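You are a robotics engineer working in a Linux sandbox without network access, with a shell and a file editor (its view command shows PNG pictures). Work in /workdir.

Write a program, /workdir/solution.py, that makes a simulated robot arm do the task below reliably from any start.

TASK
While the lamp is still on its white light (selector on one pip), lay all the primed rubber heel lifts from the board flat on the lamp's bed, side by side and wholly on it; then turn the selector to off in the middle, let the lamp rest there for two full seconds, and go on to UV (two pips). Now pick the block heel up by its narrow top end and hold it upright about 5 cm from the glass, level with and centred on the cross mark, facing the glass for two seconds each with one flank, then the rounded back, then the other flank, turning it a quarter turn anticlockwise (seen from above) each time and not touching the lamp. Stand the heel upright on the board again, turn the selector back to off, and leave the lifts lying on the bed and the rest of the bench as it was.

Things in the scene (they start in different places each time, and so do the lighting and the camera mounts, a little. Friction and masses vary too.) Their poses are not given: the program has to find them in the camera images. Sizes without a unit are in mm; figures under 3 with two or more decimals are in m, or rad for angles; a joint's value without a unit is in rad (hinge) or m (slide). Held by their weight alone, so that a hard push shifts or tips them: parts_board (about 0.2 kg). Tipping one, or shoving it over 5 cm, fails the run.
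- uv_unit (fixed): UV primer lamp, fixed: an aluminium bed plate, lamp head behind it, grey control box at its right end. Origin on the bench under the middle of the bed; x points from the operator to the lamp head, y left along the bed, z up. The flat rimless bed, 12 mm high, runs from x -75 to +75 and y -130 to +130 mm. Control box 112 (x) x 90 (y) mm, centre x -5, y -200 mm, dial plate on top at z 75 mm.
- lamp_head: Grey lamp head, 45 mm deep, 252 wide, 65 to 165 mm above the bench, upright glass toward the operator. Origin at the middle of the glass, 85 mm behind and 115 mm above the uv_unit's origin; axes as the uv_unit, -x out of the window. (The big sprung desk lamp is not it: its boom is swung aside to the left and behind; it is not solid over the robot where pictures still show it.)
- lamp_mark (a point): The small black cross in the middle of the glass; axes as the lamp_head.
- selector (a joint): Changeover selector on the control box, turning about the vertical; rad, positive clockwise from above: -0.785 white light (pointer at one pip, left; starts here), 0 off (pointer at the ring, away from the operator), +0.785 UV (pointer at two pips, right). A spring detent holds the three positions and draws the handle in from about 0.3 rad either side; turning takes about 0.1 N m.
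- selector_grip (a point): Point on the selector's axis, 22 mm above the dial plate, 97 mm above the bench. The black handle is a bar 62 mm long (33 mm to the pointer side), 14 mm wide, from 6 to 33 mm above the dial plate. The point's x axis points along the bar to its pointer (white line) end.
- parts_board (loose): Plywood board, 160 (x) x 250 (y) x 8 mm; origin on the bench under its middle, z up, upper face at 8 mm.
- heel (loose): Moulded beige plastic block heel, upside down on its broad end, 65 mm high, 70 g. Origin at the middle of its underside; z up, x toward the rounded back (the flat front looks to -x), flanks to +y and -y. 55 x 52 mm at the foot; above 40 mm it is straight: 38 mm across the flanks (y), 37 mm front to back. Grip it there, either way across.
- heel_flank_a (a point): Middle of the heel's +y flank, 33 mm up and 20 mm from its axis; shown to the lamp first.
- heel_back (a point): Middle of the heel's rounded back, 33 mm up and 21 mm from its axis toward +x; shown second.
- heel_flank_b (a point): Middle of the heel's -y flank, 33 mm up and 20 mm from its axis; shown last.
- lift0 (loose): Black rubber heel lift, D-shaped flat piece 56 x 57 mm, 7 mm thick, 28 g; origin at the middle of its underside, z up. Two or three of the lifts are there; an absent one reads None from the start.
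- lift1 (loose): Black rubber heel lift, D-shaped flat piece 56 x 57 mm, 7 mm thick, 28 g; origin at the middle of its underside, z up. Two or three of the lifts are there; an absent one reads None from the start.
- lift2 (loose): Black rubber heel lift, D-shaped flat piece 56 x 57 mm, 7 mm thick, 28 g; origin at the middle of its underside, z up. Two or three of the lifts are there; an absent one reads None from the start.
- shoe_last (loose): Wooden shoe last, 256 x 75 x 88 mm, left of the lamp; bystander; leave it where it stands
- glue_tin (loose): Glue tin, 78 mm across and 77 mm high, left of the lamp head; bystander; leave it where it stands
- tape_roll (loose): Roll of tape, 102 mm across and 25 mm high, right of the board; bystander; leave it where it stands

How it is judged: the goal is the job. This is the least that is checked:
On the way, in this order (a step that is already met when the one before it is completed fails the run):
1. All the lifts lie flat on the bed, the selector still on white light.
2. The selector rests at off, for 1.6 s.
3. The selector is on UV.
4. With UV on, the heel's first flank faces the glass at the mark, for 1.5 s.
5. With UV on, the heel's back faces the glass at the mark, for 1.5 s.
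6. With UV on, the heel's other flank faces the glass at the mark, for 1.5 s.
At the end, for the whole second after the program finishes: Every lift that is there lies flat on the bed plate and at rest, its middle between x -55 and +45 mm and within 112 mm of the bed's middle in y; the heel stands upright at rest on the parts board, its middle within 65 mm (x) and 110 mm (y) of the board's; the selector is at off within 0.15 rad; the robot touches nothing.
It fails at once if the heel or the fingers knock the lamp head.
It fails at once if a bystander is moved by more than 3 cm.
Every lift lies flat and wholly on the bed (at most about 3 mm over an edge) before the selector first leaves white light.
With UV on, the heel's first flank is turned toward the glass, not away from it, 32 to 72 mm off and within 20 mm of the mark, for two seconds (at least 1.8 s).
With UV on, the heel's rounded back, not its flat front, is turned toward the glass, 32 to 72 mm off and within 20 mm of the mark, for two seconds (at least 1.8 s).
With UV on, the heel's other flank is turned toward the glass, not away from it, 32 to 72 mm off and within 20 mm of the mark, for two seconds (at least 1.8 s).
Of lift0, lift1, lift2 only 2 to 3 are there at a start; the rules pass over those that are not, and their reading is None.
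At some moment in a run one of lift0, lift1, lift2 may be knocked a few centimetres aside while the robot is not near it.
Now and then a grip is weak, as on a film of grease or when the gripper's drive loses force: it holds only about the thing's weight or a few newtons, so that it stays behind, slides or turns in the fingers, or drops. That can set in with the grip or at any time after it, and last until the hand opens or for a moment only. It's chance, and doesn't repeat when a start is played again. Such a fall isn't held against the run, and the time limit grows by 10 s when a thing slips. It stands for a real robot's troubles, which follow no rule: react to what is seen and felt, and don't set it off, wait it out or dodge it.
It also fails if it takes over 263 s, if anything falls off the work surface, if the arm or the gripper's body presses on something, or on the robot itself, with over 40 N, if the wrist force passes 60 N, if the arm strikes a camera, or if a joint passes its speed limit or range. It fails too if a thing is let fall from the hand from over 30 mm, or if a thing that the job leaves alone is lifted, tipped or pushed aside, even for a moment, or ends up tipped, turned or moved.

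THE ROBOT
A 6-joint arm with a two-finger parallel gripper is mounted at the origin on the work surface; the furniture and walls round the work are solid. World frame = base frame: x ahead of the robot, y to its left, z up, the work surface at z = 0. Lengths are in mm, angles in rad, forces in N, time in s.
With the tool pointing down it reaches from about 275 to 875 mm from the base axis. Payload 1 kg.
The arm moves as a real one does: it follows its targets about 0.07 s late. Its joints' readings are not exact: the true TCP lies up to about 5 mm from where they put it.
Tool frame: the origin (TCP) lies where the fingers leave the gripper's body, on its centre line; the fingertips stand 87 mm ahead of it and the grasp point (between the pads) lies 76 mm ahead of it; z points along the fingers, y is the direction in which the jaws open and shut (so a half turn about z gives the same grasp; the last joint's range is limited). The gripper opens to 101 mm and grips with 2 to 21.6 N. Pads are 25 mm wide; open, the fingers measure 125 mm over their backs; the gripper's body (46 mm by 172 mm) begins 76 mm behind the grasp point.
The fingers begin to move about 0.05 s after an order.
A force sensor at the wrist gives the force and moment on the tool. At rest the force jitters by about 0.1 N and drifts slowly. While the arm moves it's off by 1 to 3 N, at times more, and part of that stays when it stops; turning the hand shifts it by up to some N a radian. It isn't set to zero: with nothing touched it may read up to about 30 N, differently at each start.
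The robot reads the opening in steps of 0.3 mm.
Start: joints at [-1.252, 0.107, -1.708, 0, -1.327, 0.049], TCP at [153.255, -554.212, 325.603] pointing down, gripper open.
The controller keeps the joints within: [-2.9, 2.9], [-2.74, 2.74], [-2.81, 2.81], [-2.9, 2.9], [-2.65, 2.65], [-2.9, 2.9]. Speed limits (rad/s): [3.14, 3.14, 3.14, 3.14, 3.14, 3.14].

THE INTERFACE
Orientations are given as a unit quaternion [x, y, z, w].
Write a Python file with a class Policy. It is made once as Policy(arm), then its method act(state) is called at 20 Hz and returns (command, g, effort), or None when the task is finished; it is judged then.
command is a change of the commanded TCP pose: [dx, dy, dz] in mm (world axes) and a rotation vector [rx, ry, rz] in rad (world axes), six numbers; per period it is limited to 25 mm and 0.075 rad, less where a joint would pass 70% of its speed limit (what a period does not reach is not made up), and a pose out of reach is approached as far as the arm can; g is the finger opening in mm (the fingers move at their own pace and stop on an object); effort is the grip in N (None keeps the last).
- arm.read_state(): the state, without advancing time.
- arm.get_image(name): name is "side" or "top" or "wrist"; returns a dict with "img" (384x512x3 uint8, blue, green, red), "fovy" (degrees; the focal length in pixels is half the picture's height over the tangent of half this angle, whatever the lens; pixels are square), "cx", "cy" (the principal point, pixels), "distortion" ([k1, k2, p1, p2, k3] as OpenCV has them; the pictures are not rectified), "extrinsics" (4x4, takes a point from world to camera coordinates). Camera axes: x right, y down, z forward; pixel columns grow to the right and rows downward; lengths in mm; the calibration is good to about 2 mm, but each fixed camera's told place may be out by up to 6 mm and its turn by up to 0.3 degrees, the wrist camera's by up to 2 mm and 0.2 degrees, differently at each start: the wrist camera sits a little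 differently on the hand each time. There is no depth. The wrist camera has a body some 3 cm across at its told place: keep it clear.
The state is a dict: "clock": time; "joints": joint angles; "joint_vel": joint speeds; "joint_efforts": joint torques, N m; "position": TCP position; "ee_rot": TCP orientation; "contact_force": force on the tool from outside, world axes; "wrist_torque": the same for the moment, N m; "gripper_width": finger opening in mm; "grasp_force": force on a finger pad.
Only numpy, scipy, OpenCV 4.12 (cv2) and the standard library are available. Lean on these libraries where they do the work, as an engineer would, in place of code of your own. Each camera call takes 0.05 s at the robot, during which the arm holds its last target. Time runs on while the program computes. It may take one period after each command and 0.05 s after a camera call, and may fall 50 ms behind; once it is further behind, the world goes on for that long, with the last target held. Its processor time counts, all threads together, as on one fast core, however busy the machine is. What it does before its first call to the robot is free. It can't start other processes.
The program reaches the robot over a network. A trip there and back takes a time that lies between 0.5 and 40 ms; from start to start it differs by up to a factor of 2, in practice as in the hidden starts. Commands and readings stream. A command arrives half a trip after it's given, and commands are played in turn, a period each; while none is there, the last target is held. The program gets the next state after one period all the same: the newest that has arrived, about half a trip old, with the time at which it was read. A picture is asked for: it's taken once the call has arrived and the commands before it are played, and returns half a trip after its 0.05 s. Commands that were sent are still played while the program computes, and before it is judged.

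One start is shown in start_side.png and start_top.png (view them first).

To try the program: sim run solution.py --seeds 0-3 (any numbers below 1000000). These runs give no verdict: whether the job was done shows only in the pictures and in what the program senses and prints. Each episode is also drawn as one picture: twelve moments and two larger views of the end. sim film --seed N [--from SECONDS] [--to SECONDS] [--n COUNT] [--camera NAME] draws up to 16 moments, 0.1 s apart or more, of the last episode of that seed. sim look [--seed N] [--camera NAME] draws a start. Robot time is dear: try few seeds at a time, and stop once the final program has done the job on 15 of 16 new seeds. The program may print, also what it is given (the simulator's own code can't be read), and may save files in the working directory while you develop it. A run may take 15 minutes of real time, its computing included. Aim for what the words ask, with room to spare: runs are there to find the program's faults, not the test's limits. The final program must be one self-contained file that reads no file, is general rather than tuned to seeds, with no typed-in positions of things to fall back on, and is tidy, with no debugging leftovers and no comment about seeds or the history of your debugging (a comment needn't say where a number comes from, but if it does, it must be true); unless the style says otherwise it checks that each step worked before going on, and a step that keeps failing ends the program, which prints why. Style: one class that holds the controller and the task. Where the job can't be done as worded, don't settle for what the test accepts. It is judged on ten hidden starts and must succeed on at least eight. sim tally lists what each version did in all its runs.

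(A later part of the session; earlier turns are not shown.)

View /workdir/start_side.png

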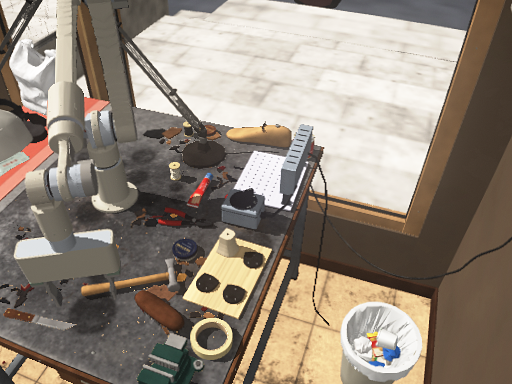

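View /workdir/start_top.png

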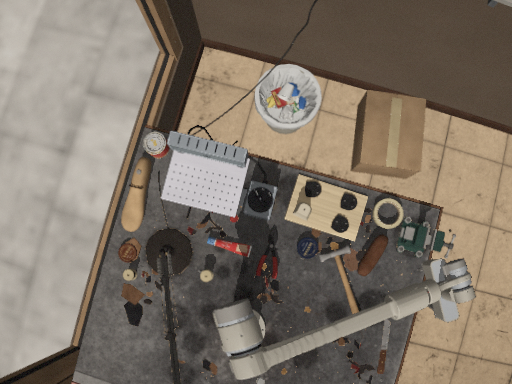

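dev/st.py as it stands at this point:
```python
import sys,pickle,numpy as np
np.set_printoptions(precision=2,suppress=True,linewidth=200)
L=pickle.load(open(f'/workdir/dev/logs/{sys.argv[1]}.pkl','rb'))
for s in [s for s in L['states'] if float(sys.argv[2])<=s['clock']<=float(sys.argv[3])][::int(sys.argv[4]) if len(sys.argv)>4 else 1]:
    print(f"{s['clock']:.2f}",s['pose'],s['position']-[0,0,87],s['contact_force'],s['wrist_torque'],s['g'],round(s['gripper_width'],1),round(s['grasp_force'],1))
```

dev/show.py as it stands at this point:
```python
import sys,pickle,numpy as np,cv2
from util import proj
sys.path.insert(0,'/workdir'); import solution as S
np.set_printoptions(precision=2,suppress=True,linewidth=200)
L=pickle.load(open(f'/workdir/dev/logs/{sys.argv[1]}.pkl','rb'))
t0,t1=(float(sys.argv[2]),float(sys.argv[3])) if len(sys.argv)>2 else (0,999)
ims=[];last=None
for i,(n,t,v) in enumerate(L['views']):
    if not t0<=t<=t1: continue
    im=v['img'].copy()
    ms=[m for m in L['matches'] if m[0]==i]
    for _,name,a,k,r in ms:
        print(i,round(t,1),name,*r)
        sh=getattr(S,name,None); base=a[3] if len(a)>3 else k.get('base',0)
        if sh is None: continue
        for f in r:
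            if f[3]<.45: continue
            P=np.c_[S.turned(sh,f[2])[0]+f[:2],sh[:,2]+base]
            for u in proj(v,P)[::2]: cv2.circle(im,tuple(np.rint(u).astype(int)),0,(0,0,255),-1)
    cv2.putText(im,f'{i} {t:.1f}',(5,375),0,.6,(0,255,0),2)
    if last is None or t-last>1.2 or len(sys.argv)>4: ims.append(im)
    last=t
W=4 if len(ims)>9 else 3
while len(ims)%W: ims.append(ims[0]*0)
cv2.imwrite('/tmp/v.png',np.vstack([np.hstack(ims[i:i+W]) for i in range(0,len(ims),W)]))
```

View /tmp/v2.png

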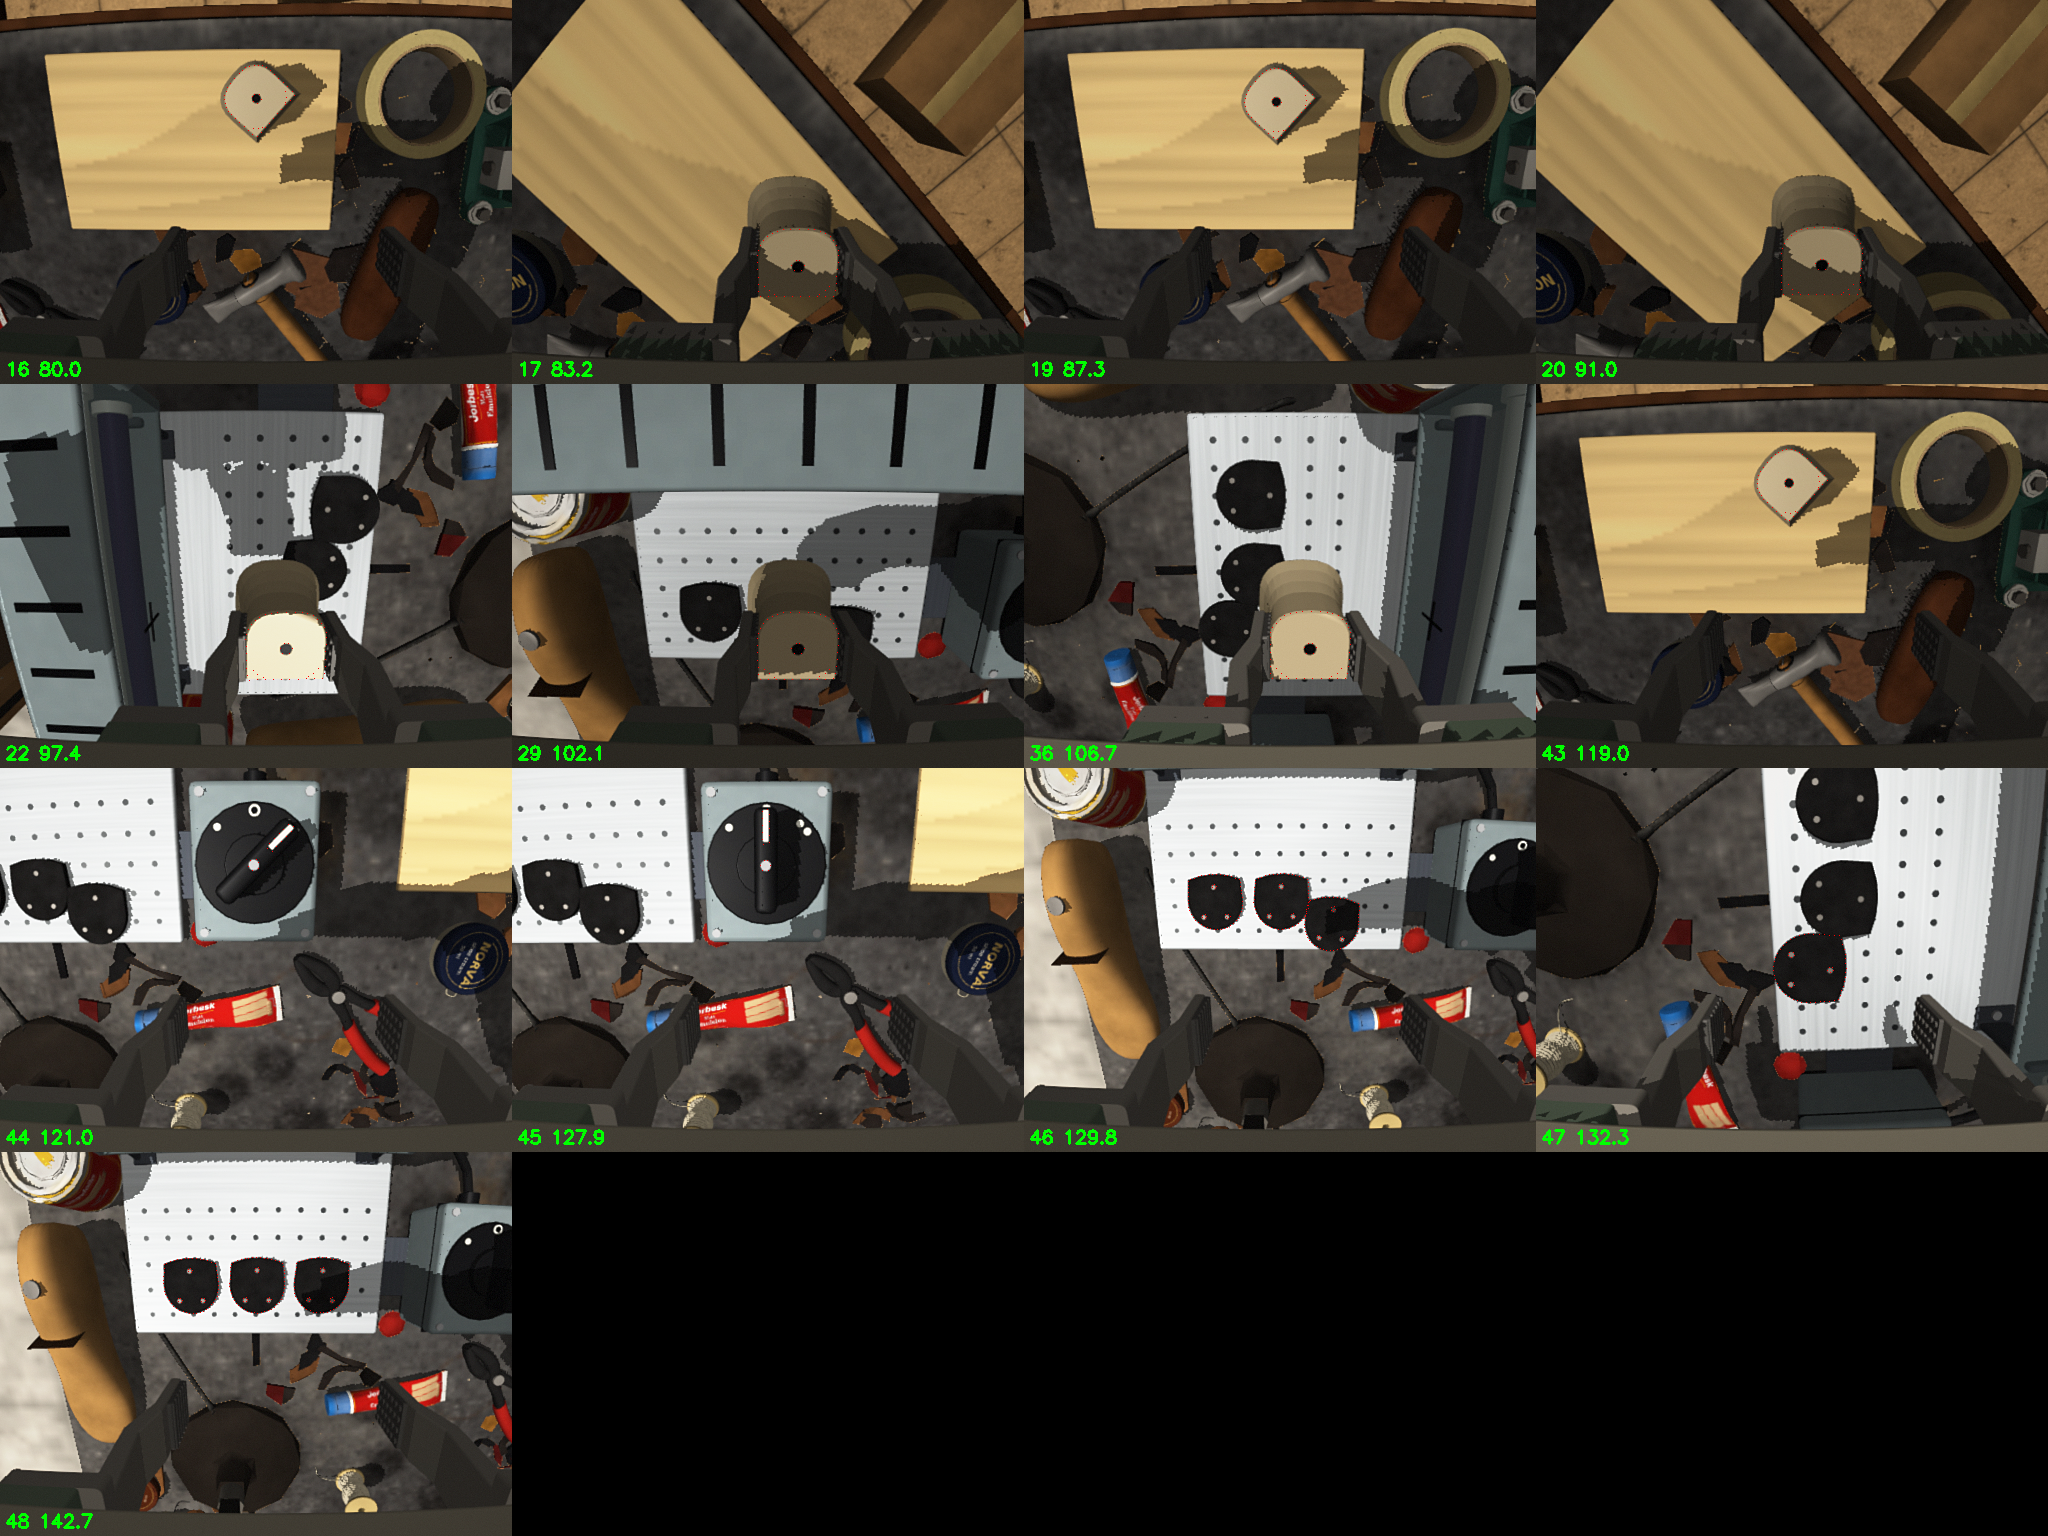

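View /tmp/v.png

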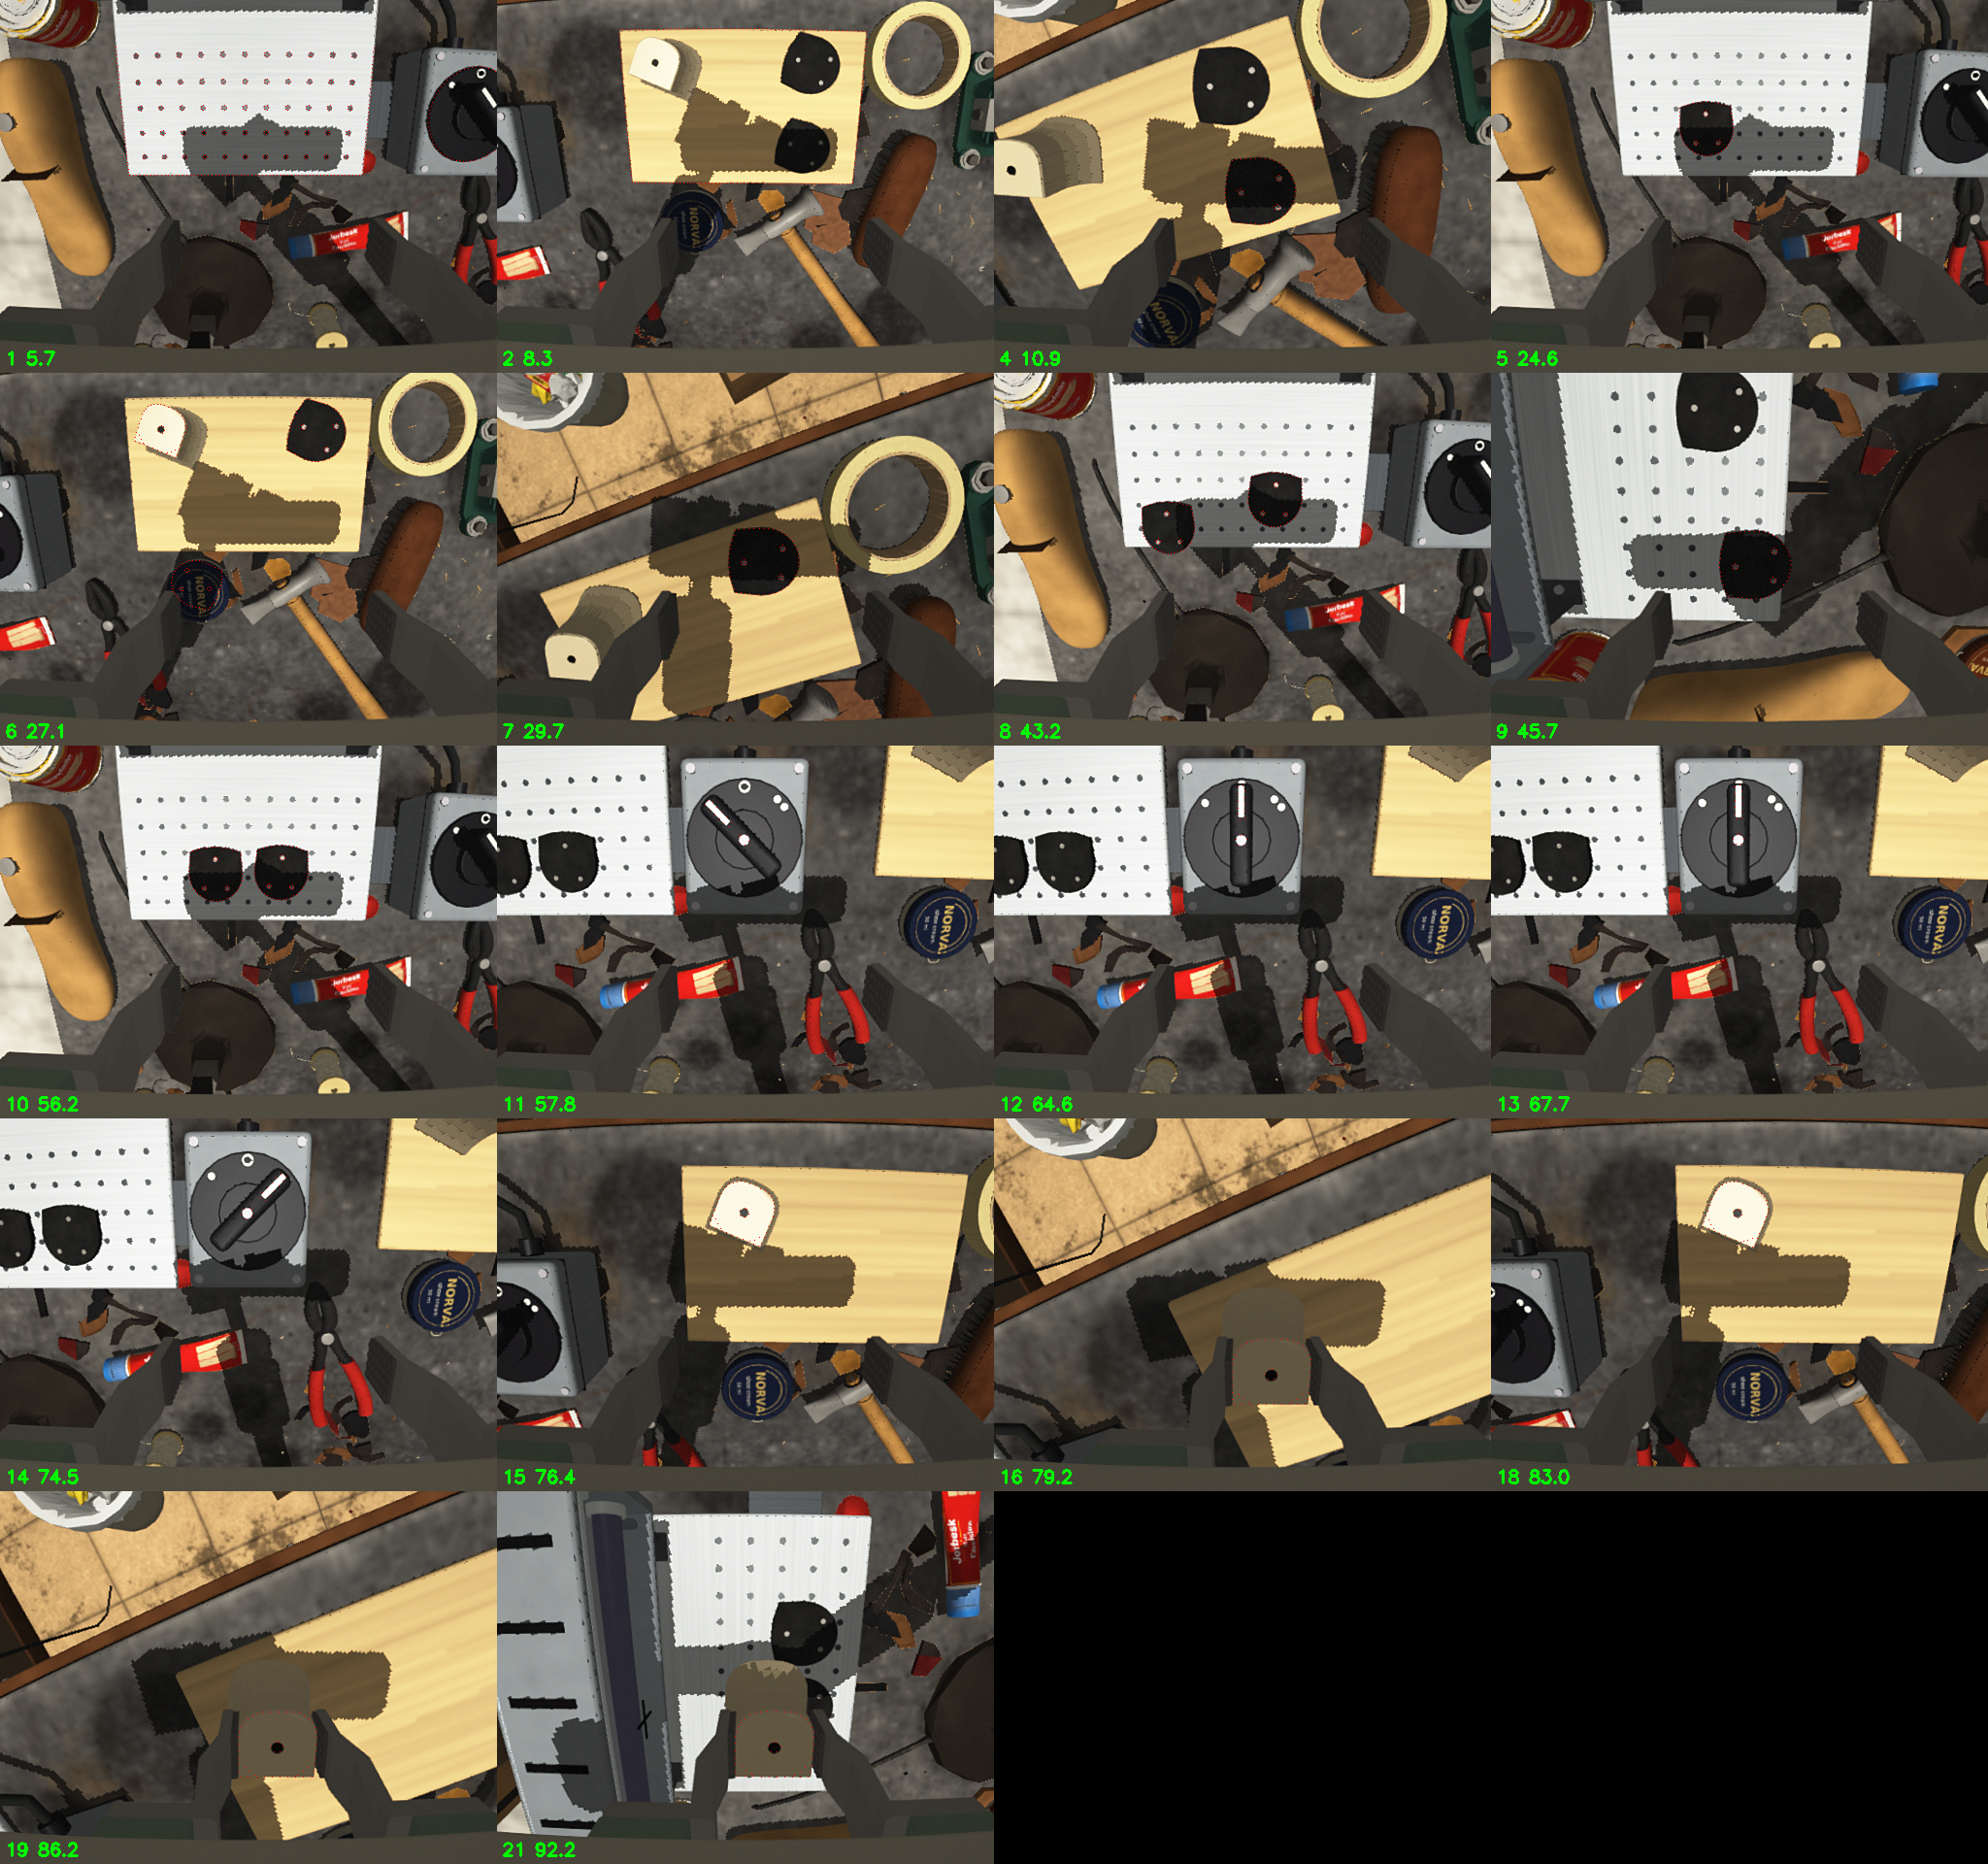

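```bash
cd /workdir/dev; cat > pk.py <<'E'
import sys,pickle,numpy as np
np.set_printoptions(precision=1,suppress=True,linewidth=200)
for t in sys.argv[1:]:
    L=pickle.load(open(f'/workdir/dev/logs/{t}.pkl','rb')); S=[s for s in L['states'] if s['pose'] is not None]
    F=np.array([s['contact_force'] for s in S]); F-=np.median(F,0); n=np.linalg.norm(F,axis=1); print(t,'j6',np.abs([s['joints'][5] for s in S]).max().round(2))
    for k in range(7):
        i=n.argmax()
        if n[i]<4.5: break
        print('  ',round(S[i]['clock'],2),F[i],S[i]['pose'],S[i]['g'],round(S[i]['gripper_width'],1)); n[max(0,i-20):i+20]=0
E
python3 pk.py 615279 342158 774064 623750; python3 st.py 342158 11.5 14.3; python3 show.py 342158 60 75 | head -4;  python3 show.py 774064 60 85 | head -6
```

```text
615279 j6 2.37
   53.11 [-9.   2.8 11.9] [454.5 182.8  11.7  -1.8] 74.0 68.2
   40.03 [-2.2 -0.5  6.1] [436.7 117.2  13.2  -1.8] 74.0 55.1
   47.86 [-2.  -0.5  6. ] [440.4 232.7  11.7  -1.8] 74.0 73.9
   107.44 [-5.1  3.6 -0.2] [ 438.  -239.    82.     0.9] 0 37.9
   62.69 [ 2.2 -5.  -2.4] [409.6 -46.8  88.7  -0.3] 0 13.8
   21.16 [-2.  -0.6  5.4] [454.5 182.8  11.9  -1.8] 0 55.4
   32.28 [-0.4  1.6  5.4] [ 409.3 -380.9    8.3   -0.6] 74.0 73.9
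342158 j6 2.18
   39.91 [-8.7  2.6 13.2] [436.7 114.   11.7   1.3] 74.0 67.3
   31.16 [-1.4  2.1  6.2] [ 431.8 -355.6    7.7   -0. ] 74.0 73.9
   20.55 [-1.2 -1.   5. ] [455.6 179.3  11.8   1.3] 0 55.1
   12.4 [-0.6  1.5  4.7] [ 356.3 -350.1    7.8   -0.3] 74.0 73.9
774064 j6 2.31
   65.88 [ 2.2 -5.1 -3.2] [421.4 -49.8  88.7  -0.3] 45 13.8
   115.53 [-3.8 -4.1  3. ] [421.3 -49.8  88.7  -0.3] 45 13.8
   19.88 [-2.7 -0.1  5.4] [474.9 212.7  14.6  -1.8] 0 54.8
   37.71 [-2.8  0.1  5.4] [457.4 147.   11.9  -1.8] 0 55.4
   75.39 [-1.4 -5.7  0.1] [421.1 -49.7  88.7  -1. ] 45 13.8
   47.98 [-0.8  1.8  5.4] [ 423.8 -351.9    7.7   -0.1] 74.0 73.9
   29.86 [-1.   1.4  5.4] [ 341.6 -332.3    7.8   -0.4] 74.0 73.9
623750 j6 2.36
   66.21 [ 3.  -4.5 -4. ] [416.6 -31.4  88.9  -0.3] 45 13.8
   39.42 [ 0.6 -0.   6.6] [455.6 164.7  11.9  -1.9] 74.0 73.2
   49.07 [-1.3  1.6  6. ] [ 380.5 -224.1    7.9   -0.6] 74.0 73.9
   56.62 [-2.9  1.4  5.1] [436.8  99.3  12.   -1.9] 74.0 68.5
   134.57 [-2.2  0.3  5.3] [418.6 118.6  11.8   1.3] 74.0 73.9
   115.93 [-1.8  1.8  5. ] [ 421.2 -358.5   52.7    0.6] 0 37.6
   12.77 [-0.5  1.6  5.3] [ 346.3 -347.5    7.8   -0.4] 74.0 73.9
11.50 [ 356.35 -350.15   14.     -0.25] [ 357.68 -350.3    16.3 ] [ 0.72 -5.31 -1.33] [-0.37 -0.07  0.05] 74.0 73.9 0.0
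11.55 [ 356.35 -350.15   13.5    -0.25] [ 357.68 -350.29   15.79] [ 0.81 -5.57 -1.1 ] [-0.37 -0.07  0.04] 74.0 73.9 0.0
11.60 [ 356.35 -350.15   13.     -0.25] [ 357.58 -350.22   15.11] [ 0.58 -4.93 -1.09] [-0.35 -0.06  0.04] 74.0 73.9 0.0
11.65 [ 356.35 -350.15   12.5    -0.25] [ 357.6  -350.22   14.5 ] [ 1.15 -5.28 -0.95] [-0.35 -0.05  0.04] 74.0 73.9 0.0
11.70 [ 356.35 -350.15   12.     -0.25] [ 357.7  -350.32   14.04] [ 0.81 -5.32 -0.83] [-0.35 -0.06  0.04] 74.0 73.9 0.0
11.75 [ 356.35 -350.15   11.5    -0.25] [ 357.75 -350.37   13.55] [ 0.45 -5.65 -1.35] [-0.36 -0.06  0.05] 74.0 73.9 0.0
11.80 [ 356.35 -350.15   11.     -0.25] [ 357.66 -350.29   12.92] [ 0.36 -5.77 -1.06] [-0.36 -0.05  0.05] 74.0 73.9 0.0
11.85 [ 356.35 -350.15   10.5    -0.25] [ 357.49 -350.14   12.2 ] [ 0.66 -5.65 -0.81] [-0.37 -0.06  0.05] 74.0 73.9 0.0
11.90 [ 356.35 -350.15   10.     -0.25] [ 357.36 -350.02   11.53] [ 0.72 -5.84 -1.18] [-0.36 -0.06  0.05] 74.0 73.9 0.0
11.95 [ 356.35 -350.15    9.5    -0.25] [ 357.3  -349.97   10.95] [ 0.64 -5.47 -1.31] [-0.36 -0.05  0.04] 74.0 73.9 0.0
12.00 [ 356.35 -350.15    9.     -0.25] [ 357.29 -349.96   10.43] [ 0.86 -5.52 -1.22] [-0.35 -0.06  0.05] 74.0 73.9 0.0
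12.05 [ 356.35 -350.15    8.5    -0.25] [ 357.28 -349.96    9.92] [ 0.89 -5.24 -0.98] [-0.36 -0.07  0.04] 74.0 73.9 0.0
12.10 [ 356.35 -350.15    8.     -0.25] [ 357.26 -349.93    9.39] [ 0.96 -5.22 -1.01] [-0.36 -0.07  0.05] 74.0 73.9 0.0
12.15 [ 356.35 -350.15    7.5    -0.25] [ 357.23 -349.91    8.87] [ 0.84 -5.41 -0.72] [-0.35 -0.06  0.05] 74.0 73.9 0.0
12.20 [ 356.35 -350.15    7.     -0.25] [ 357.21 -349.89    8.34] [ 1.04 -5.56 -0.93] [-0.36 -0.06  0.05] 74.0 73.9 0.0
12.25 [ 356.35 -350.15    6.5    -0.25] [ 357.2  -349.89    7.83] [ 1.1  -5.26 -1.01] [-0.37 -0.07  0.05] 74.0 73.9 0.1
12.30 [ 356.35 -350.15    6.     -0.25] [ 357.49 -350.07    7.8 ] [ 0.89 -4.86 -0.04] [-0.33 -0.03  0.04] 74.0 73.9 0.6
12.35 [ 356.35 -350.15    7.77   -0.25] [ 357.56 -350.1     7.77] [ 0.46 -4.3   2.11] [-0.29  0.06  0.  ] 74.0 73.9 1.7
12.40 [ 356.35 -350.15    7.77   -0.25] [ 357.58 -350.12    7.76] [ 0.15 -4.08  3.36] [-0.26  0.14 -0.  ] 74.0 73.9 2.2
12.45 [ 356.35 -350.15    7.77   -0.25] [ 357.57 -350.12    7.78] [ 0.33 -4.32  2.36] [-0.25  0.1   0.01] 74.0 73.9 1.8
12.50 [ 356.35 -350.15    7.77   -0.25] [ 357.48 -350.06    7.79] [ 0.55 -4.82  0.9 ] [-0.31  0.02  0.03] 74.0 73.9 1.0
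12.55 [ 356.35 -350.15    7.77   -0.25] [ 357.5  -350.08    7.79] [ 0.59 -4.83  0.89] [-0.29  0.01  0.03] 74.0 73.9 1.1
12.60 [ 356.35 -350.15    7.8    -0.25] [ 357.47 -350.06    7.78] [ 0.67 -4.79  0.91] [-0.33 -0.    0.04] 74.0 73.9 1.1
12.65 [ 356.35 -350.15    7.87   -0.25] [ 357.48 -350.07    7.79] [ 0.74 -4.88  1.09] [-0.33  0.    0.04] 74.0 73.9 1.1
12.70 [ 356.35 -350.15    7.96   -0.25] [ 357.47 -350.05    7.79] [ 0.69 -4.86  1.  ] [-0.34 -0.02  0.04] 74.0 73.9 1.1
12.75 [ 356.35 -350.15    8.09   -0.25] [ 357.47 -350.05    7.78] [ 0.73 -4.93  1.05] [-0.34 -0.02  0.05] 74.0 73.9 1.1
12.80 [ 356.35 -350.15    8.18   -0.25] [ 357.46 -350.05    7.79] [ 1.   -5.15  0.76] [-0.36 -0.04  0.04] 74.0 73.9 0.9
12.85 [ 356.35 -350.15    8.24   -0.25] [ 357.44 -350.03    7.79] [ 0.97 -5.28  0.4 ] [-0.39 -0.07  0.06] 74.0 73.9 0.7
12.90 [ 356.35 -350.15    8.27   -0.25] [ 357.42 -350.02    7.81] [ 0.9  -5.4  -0.14] [-0.4  -0.1   0.06] 74.0 73.9 0.5
12.95 [ 356.35 -350.15    8.27   -0.25] [ 357.4  -350.      7.82] [ 1.13 -5.63 -0.59] [-0.43 -0.13  0.08] 74.0 73.9 0.3
13.00 [ 356.35 -350.15    8.27   -0.25] [ 357.25 -349.92    7.82] [ 1.09 -5.73 -0.52] [-0.42 -0.14  0.08] 0 73.9 0.4
13.05 [ 356.35 -350.15    8.27   -0.25] [ 357.08 -349.79    7.82] [ 1.02 -5.47 -0.29] [-0.43 -0.1   0.09] 0 73.9 0.5
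13.10 [ 356.35 -350.15    8.27   -0.25] [ 356.94 -349.69    7.83] [ 0.56 -5.   -0.62] [-0.44 -0.05  0.05] 0 72.9 0.4
13.15 [ 356.35 -350.15    8.27   -0.25] [ 356.74 -349.78    7.83] [ 0.38 -5.67 -0.98] [-0.44 -0.06  0.05] 0 68.2 0.2
13.20 [ 356.35 -350.15    8.27   -0.25] [ 356.79 -349.66    7.8 ] [ 0.66 -5.75 -1.2 ] [-0.48 -0.03  0.06] 0 62.0 0.3
13.25 [ 356.35 -350.15    8.27   -0.25] [ 356.82 -349.52    7.81] [ 0.69 -5.59 -0.45] [-0.42 -0.05  0.06] 0 55.4 20.9
13.30 [ 356.35 -350.15    8.27   -0.25] [ 356.8  -349.58    7.81] [ 0.78 -5.73 -1.04] [-0.44 -0.07  0.05] 0 55.1 20.0
13.35 [ 356.35 -350.15    8.27   -0.25] [ 356.8  -349.56    7.81] [ 0.81 -5.67 -1.07] [-0.46 -0.04  0.05] 0 55.1 20.0
13.40 [ 356.35 -350.15    8.27   -0.25] [ 356.79 -349.54    7.81] [ 0.83 -5.71 -1.2 ] [-0.43 -0.06  0.06] 0 55.1 19.9
13.45 [ 356.35 -350.15    8.27   -0.25] [ 356.79 -349.53    7.82] [ 0.89 -5.72 -1.19] [-0.42 -0.06  0.05] 0 55.1 19.9
13.50 [ 356.35 -350.15    8.43   -0.25] [ 356.78 -349.49    7.82] [ 0.82 -5.79 -1.18] [-0.42 -0.06  0.06] 0 55.1 19.9
13.55 [ 356.35 -350.15    8.9    -0.25] [ 356.78 -349.48    7.82] [ 0.78 -5.65 -1.3 ] [-0.42 -0.06  0.05] 0 55.1 19.9
13.60 [ 356.35 -350.15    9.83   -0.25] [ 356.75 -349.42    7.83] [ 0.75 -5.51 -1.36] [-0.4  -0.07  0.05] 0 55.1 19.9
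13.65 [ 356.35 -350.15   11.39   -0.25] [ 356.56 -349.19    7.89] [ 0.78 -5.61 -1.63] [-0.37 -0.07  0.05] 0 55.1 19.9
13.70 [ 356.35 -350.15   13.41   -0.25] [ 356.31 -349.      8.25] [ 0.74 -5.44 -2.1 ] [-0.36 -0.05  0.04] 0 55.1 19.9
13.75 [ 356.35 -350.15   15.75   -0.25] [ 356.23 -348.95    9.28] [ 1.16 -5.85 -1.68] [-0.38 -0.06  0.05] 0 55.1 19.9
13.80 [ 356.35 -350.15   18.09   -0.25] [ 356.18 -348.87   11.  ] [ 0.7  -5.46 -1.78] [-0.37 -0.07  0.05] 0 55.1 19.9
13.85 [ 356.35 -350.15   20.12   -0.25] [ 356.2  -348.88   13.22] [ 0.51 -5.3  -1.32] [-0.36 -0.07  0.05] 0 55.1 19.9
13.90 [ 356.35 -350.15   21.69   -0.25] [ 356.41 -349.1    15.82] [ 0.97 -5.03 -1.68] [-0.37 -0.06  0.04] 0 55.1 19.9
13.95 [ 356.35 -350.15   22.63   -0.25] [ 356.81 -349.41   18.54] [ 1.12 -5.43 -1.4 ] [-0.37 -0.05  0.05] 0 55.1 19.9
14.00 [ 356.35 -350.15   23.11   -0.25] [ 357.2  -349.75   20.9 ] [ 1.   -5.4  -0.85] [-0.37 -0.06  0.05] 0 55.1 19.9
14.05 [ 356.35 -350.15   23.27   -0.25] [ 357.4  -349.96   22.53] [ 0.94 -5.66 -1.62] [-0.38 -0.06  0.05] 0 55.1 19.9
14.10 [ 356.35 -350.15   23.27   -0.25] [ 357.42 -349.98   23.34] [ 0.49 -5.21 -1.28] [-0.37 -0.06  0.04] 0 55.1 19.9
14.15 [ 356.35 -350.15   23.27   -0.25] [ 357.27 -349.86   23.49] [ 0.56 -5.52 -1.23] [-0.36 -0.06  0.04] 0 55.1 19.9
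14.20 [ 356.35 -350.15   23.27   -0.25] [ 357.08 -349.71   23.32] [ 0.78 -5.26 -1.69] [-0.36 -0.06  0.05] 0 55.1 19.9
14.25 [ 356.35 -350.15   23.65   -0.25] [ 357.   -349.65   23.22] [ 0.89 -5.52 -1.66] [-0.37 -0.06  0.05] 0 55.1 19.9
14.30 [ 356.35 -350.15   24.76   -0.25] [ 357.08 -349.73   23.36] [ 0.88 -5.36 -1.55] [-0.37 -0.06  0.05] 0 55.1 19.9
12 61.8 HANDLE [406.73 -49.48  -1.07   0.84]
13 63.1 HEEL [ 391.41 -213.97   -0.47    0.82]
14 65.9 HEEL [ 393.06 -214.35   -0.46    0.8 ]
15 66.9 HEEL [ 392.87 -214.2    -0.47    0.81]
12 60.9 HANDLE [421.36 -49.81   0.52   0.83]
13 67.7 HANDLE [421.17 -49.77  -0.26   0.81]
14 70.8 HANDLE [421.15 -49.75  -0.26   0.81]
15 77.7 HANDLE [421.32 -49.8   -1.05   0.84]
16 79.1 HEEL [ 460.26 -219.09    0.57    0.76]
17 82.3 HEEL [ 460.79 -218.03    0.57    0.77]
```

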